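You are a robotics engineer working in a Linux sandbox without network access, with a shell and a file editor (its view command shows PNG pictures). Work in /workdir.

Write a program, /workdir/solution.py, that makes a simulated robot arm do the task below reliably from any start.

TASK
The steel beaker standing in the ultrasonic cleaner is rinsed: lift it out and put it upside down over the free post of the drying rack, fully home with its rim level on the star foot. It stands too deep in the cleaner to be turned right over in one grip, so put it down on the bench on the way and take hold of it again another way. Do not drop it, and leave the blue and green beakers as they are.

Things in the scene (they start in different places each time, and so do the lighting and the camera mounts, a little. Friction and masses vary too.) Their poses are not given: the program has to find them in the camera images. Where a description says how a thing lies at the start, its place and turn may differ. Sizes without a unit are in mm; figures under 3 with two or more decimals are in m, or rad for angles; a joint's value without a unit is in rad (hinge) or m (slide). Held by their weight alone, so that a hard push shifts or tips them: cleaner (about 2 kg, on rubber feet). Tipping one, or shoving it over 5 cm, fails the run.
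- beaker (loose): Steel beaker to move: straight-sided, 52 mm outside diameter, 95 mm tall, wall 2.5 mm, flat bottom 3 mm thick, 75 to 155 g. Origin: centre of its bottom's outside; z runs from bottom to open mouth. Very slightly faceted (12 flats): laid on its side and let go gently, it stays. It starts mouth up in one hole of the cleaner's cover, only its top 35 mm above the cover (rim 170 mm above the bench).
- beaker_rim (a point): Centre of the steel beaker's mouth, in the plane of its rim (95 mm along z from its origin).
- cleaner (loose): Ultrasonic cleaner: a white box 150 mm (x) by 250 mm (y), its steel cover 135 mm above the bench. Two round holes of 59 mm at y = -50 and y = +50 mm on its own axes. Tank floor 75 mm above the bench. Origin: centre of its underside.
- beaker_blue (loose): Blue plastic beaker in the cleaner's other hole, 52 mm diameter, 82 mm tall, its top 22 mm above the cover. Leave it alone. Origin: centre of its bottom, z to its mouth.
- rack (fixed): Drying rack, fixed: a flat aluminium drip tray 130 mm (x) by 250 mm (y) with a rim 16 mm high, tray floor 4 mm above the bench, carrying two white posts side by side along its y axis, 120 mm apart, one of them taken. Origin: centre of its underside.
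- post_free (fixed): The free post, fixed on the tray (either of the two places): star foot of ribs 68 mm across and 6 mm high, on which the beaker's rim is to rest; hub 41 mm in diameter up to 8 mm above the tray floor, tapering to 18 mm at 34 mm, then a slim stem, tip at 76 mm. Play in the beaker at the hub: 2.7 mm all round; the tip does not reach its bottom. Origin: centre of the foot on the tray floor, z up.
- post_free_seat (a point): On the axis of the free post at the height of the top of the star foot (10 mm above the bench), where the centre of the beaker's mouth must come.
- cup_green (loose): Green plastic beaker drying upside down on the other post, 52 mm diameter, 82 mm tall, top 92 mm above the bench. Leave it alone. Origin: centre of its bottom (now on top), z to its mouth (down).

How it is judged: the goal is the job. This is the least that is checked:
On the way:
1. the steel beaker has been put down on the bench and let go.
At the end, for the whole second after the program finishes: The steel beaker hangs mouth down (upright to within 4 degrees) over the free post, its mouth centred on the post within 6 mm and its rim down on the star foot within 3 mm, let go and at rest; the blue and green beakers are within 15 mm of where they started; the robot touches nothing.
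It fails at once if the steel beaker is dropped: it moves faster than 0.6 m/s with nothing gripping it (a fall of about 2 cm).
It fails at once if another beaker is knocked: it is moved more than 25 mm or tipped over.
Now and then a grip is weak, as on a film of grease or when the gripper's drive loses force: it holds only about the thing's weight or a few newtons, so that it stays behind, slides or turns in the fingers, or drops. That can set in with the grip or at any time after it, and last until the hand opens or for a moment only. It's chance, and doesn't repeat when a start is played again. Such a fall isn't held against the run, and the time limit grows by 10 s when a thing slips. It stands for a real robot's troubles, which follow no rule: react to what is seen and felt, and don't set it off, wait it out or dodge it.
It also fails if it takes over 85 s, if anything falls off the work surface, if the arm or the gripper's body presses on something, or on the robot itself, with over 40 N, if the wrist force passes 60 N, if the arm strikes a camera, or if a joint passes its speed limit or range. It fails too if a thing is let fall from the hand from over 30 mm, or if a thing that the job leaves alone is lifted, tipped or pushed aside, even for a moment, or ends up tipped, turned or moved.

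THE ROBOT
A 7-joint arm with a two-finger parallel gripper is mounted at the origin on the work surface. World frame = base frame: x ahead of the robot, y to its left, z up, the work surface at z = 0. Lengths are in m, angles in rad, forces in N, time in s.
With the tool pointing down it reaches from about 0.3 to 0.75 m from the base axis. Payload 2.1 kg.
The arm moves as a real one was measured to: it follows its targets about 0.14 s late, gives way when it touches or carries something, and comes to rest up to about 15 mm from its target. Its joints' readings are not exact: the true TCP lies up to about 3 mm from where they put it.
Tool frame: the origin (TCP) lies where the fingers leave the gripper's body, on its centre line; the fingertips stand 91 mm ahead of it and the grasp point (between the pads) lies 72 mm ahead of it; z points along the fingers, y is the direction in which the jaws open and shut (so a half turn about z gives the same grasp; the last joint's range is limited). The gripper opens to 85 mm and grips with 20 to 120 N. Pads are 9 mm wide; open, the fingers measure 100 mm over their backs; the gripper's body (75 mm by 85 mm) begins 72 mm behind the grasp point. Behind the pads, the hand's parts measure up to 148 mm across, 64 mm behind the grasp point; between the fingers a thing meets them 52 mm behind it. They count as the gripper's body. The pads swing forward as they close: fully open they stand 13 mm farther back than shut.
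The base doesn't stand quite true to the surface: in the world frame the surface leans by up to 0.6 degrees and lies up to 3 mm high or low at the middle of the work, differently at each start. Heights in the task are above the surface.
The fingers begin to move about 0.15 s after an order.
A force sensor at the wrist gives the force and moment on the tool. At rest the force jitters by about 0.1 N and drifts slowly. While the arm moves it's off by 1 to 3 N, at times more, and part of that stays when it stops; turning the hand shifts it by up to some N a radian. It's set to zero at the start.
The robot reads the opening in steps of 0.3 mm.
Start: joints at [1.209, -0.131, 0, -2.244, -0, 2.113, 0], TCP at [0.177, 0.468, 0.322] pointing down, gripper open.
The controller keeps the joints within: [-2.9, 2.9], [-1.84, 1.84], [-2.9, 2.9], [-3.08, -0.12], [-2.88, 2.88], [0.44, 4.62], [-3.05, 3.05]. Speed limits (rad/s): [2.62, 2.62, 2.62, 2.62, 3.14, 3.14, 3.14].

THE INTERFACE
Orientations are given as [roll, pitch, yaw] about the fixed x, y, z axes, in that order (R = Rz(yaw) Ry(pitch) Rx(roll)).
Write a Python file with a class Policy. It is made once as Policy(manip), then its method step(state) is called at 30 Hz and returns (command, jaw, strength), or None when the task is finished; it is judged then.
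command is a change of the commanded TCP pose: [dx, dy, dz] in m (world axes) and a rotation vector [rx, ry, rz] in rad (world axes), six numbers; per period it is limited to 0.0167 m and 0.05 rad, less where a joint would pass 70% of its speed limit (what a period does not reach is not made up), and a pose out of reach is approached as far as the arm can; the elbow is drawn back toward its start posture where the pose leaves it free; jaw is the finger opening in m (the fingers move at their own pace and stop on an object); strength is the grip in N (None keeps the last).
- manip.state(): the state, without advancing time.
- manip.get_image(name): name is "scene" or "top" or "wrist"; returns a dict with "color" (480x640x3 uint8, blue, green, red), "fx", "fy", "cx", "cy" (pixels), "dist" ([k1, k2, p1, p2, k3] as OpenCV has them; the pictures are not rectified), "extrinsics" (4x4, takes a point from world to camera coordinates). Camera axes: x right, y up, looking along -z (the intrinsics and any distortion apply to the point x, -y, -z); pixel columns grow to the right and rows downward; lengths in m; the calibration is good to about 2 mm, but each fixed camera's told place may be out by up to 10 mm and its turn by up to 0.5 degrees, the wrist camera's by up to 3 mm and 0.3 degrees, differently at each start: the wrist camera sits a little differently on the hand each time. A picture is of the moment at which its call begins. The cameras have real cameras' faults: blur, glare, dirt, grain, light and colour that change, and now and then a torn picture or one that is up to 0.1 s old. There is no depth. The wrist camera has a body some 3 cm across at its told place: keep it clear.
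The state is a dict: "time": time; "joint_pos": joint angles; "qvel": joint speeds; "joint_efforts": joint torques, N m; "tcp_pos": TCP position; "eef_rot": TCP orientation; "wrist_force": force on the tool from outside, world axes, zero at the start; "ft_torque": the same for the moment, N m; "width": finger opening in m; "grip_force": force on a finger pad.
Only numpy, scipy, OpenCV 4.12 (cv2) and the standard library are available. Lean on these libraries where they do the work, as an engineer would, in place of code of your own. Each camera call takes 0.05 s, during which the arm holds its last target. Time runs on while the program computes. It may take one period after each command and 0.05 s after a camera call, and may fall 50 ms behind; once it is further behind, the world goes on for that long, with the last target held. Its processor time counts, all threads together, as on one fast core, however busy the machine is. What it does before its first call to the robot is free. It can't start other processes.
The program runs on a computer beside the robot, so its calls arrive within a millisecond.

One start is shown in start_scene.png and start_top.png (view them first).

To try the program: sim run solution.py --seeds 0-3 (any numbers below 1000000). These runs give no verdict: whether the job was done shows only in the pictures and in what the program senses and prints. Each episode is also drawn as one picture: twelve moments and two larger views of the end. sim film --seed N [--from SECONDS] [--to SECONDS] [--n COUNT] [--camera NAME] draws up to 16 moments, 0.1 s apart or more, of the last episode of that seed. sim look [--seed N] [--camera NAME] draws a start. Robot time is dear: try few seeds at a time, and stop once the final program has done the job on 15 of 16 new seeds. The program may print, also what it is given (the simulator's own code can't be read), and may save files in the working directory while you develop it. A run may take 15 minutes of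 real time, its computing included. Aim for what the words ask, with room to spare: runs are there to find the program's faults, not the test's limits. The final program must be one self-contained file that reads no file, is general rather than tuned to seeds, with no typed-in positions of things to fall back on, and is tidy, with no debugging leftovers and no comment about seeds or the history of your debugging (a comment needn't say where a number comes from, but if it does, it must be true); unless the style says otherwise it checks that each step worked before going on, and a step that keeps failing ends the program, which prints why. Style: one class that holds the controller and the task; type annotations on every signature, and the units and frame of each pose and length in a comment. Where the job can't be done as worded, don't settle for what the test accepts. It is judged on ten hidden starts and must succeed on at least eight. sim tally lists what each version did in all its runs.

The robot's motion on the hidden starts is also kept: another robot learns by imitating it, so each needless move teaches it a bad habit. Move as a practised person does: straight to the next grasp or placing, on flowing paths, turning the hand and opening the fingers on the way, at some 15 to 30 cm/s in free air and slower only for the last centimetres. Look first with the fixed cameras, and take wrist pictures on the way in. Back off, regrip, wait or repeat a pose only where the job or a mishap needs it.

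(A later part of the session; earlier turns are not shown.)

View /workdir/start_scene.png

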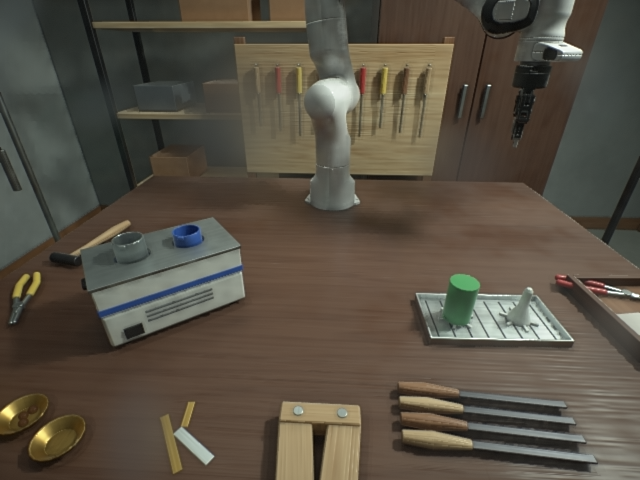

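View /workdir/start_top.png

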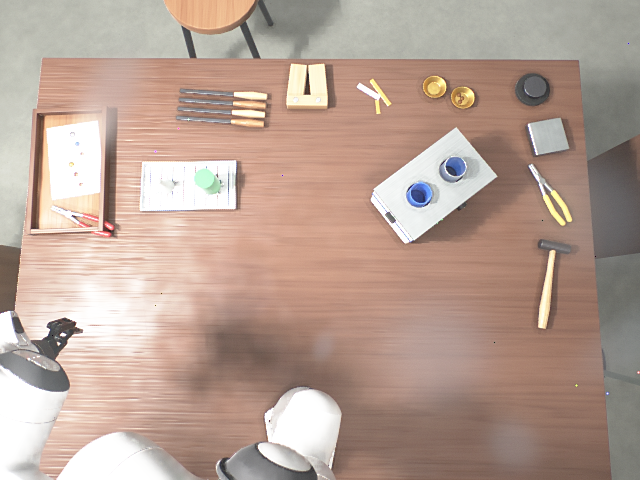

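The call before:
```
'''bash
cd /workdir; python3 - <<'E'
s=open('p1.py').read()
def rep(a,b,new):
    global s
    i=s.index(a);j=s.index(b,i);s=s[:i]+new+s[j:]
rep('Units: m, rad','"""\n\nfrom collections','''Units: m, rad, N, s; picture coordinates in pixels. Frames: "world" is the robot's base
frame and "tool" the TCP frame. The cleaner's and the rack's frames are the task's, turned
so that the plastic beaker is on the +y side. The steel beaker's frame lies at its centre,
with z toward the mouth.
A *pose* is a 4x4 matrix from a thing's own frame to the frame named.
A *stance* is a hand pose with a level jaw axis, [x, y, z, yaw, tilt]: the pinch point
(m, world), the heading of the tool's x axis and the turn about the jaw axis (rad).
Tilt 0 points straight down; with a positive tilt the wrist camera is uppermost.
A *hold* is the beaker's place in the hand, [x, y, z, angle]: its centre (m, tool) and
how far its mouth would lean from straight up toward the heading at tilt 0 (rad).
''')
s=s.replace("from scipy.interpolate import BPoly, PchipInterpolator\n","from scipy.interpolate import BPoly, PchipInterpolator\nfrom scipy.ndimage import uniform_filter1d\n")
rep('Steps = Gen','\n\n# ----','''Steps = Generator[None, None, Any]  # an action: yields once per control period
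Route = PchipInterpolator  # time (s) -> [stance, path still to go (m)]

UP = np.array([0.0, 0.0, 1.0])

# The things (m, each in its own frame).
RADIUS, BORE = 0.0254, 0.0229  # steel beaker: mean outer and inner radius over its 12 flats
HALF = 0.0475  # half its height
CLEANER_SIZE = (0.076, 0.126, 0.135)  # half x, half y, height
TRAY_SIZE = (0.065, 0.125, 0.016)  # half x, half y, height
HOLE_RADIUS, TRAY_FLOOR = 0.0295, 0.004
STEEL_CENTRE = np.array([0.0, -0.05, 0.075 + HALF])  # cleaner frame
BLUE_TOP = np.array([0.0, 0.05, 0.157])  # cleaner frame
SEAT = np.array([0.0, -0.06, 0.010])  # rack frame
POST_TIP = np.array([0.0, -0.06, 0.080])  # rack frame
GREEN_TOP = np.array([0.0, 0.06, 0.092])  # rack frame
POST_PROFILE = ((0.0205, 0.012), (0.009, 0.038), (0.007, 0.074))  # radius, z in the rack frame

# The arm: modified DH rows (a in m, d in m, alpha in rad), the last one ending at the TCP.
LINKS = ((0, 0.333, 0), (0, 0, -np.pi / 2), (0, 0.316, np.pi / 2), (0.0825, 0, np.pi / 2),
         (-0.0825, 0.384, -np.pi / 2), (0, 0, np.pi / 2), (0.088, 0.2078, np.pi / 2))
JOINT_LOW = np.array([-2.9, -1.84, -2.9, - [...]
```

View /workdir/a.png

View /workdir/b.png

```text
seed 3: ran (17.44 s, 0.29 s of it while the program computed)
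  peaks (forces smoothed over 0.04 s; joint_speed as a share of its limit): {'wrist_N': 6.68, 'joint_speed': 0.73}
  printed:
    TAG 853370b1
    Done: the beaker is home on the post.
seed 3 drawn, picture: /workdir/pics/film_25_3.png
1 run
3.01 fit_holder_cleaner_outline 0.67 [ 514.  -240.5    1.1    0.     0.     1. ]
3.01 fit_sunk                   0.48 [ 515.1 -292.6  123.7    0.     0.     1. ]
3.29 fit_holder_cleaner_outline 0.64 [ 514.3 -241.3    0.7    0.     0.     1. ]
3.29 fit_sunk                   0.38 [ 514.8 -291.5  123.1    0.     0.     1. ]
3.58 fit_holder_cleaner_outline 0.59 [ 514.2 -240.    -0.3    0.     0.     1. ]
3.58 fit_sunk                   0.34 [ 515.4 -292.2  121.5    0.     0.     1. ]
3.86 fit_holder_cleaner_outline 0.62 [ 516.6 -247.7   -4.2    0.     0.     1. ]
3.86 fit_sunk                   0.41 [ 516.5 -297.2  118.6    0.     0.     1. ]
4.22 JAW 0.0 err [0.289 1.716 1.836] F [ 0.279 -0.062 -0.571]
4.81 fit_held                   0.46 [ 21.2   0.5  98.4 -43.5]
5.16 fit_held                   0.49 [ 21.5   1.   96.6 -44.6]
5.51 fit_held                   0.53 [ 21.8   0.9  96.3 -45. ]
5.86 fit_held                   0.50 [ 21.8   1.   96.4 -44.8]
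6.17 fit_held                   0.46 [  5.8   0.6 112.1 -16.7]
6.49 fit_held                   0.49 [ 20.    0.7 100.9 -40.7]
6.81 fit_held                   0.45 [ 19.9   0.9 101.1 -40.4]
7.16 fit_held                   0.44 [ 19.9   0.8 101.2 -40.4]
7.51 fit_held                   0.46 [ 20.1   0.7 100.7 -40.9]
7.97 JAW 0.085 err [ 1.381 -1.353  1.   ] F [-2.235 -0.628 12.88 ]
9.19 fit_resting                0.54 [404.2    58.2    23.8    -0.318  -0.948   0.004]
9.64 fit_resting                0.58 [404.8    59.9    23.8    -0.317  -0.949   0.004]
9.99 fit_resting                0.55 [404.8    61.2    19.6    -0.33   -0.944  -0.016]
10.28 fit_resting                0.50 [405.     60.7    22.1    -0.319  -0.948   0.005]
11.11 JAW 0.0 err [ 6.243  0.658 -6.814] F [-0.066  0.348 -0.603]
11.69 fit_held                   0.50 [ -16.2    0.4   91.4 -136.6]
12.04 fit_held                   0.47 [ -16.1    0.5   92.  -136.4]
12.39 fit_held                   0.55 [ -15.9    0.5   92.3 -136.3]
12.74 fit_held                   0.61 [ -16.1    0.5   92.2 -136.9]
13.06 fit_held                   0.63 [ -16.     0.5   92.4 -136.7]
13.38 fit_held                   0.81 [ -15.9    0.6   92.3 -136.8]
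13.69 fit_held                   0.78 [ -15.7    0.6   92.5 -137. ]
13.69 fit_holder_post_outline    0.31 [567.5 313.1  10.4   0.    0.    1. ]
14.04 fit_held                   0.66 [ -16.1    0.5   91.8 -137.1]
14.04 fit_holder_post_outline    0.49 [566.4 309.8   6.5   0.    0.    1. ]
14.39 fit_held                   0.68 [ -16.     0.5   91.9 -137. ]
14.39 fit_holder_post_outline    0.52 [566.3 309.9   6.8   0.    0.    1. ]
15.06 JAW 0.085 err [2.308 1.001 1.   ] F [-1.038 -1.077  4.631]
16.09 fit_resting                0.70 [568.    309.1    56.1     0.01    0.013  -1.   ]
```

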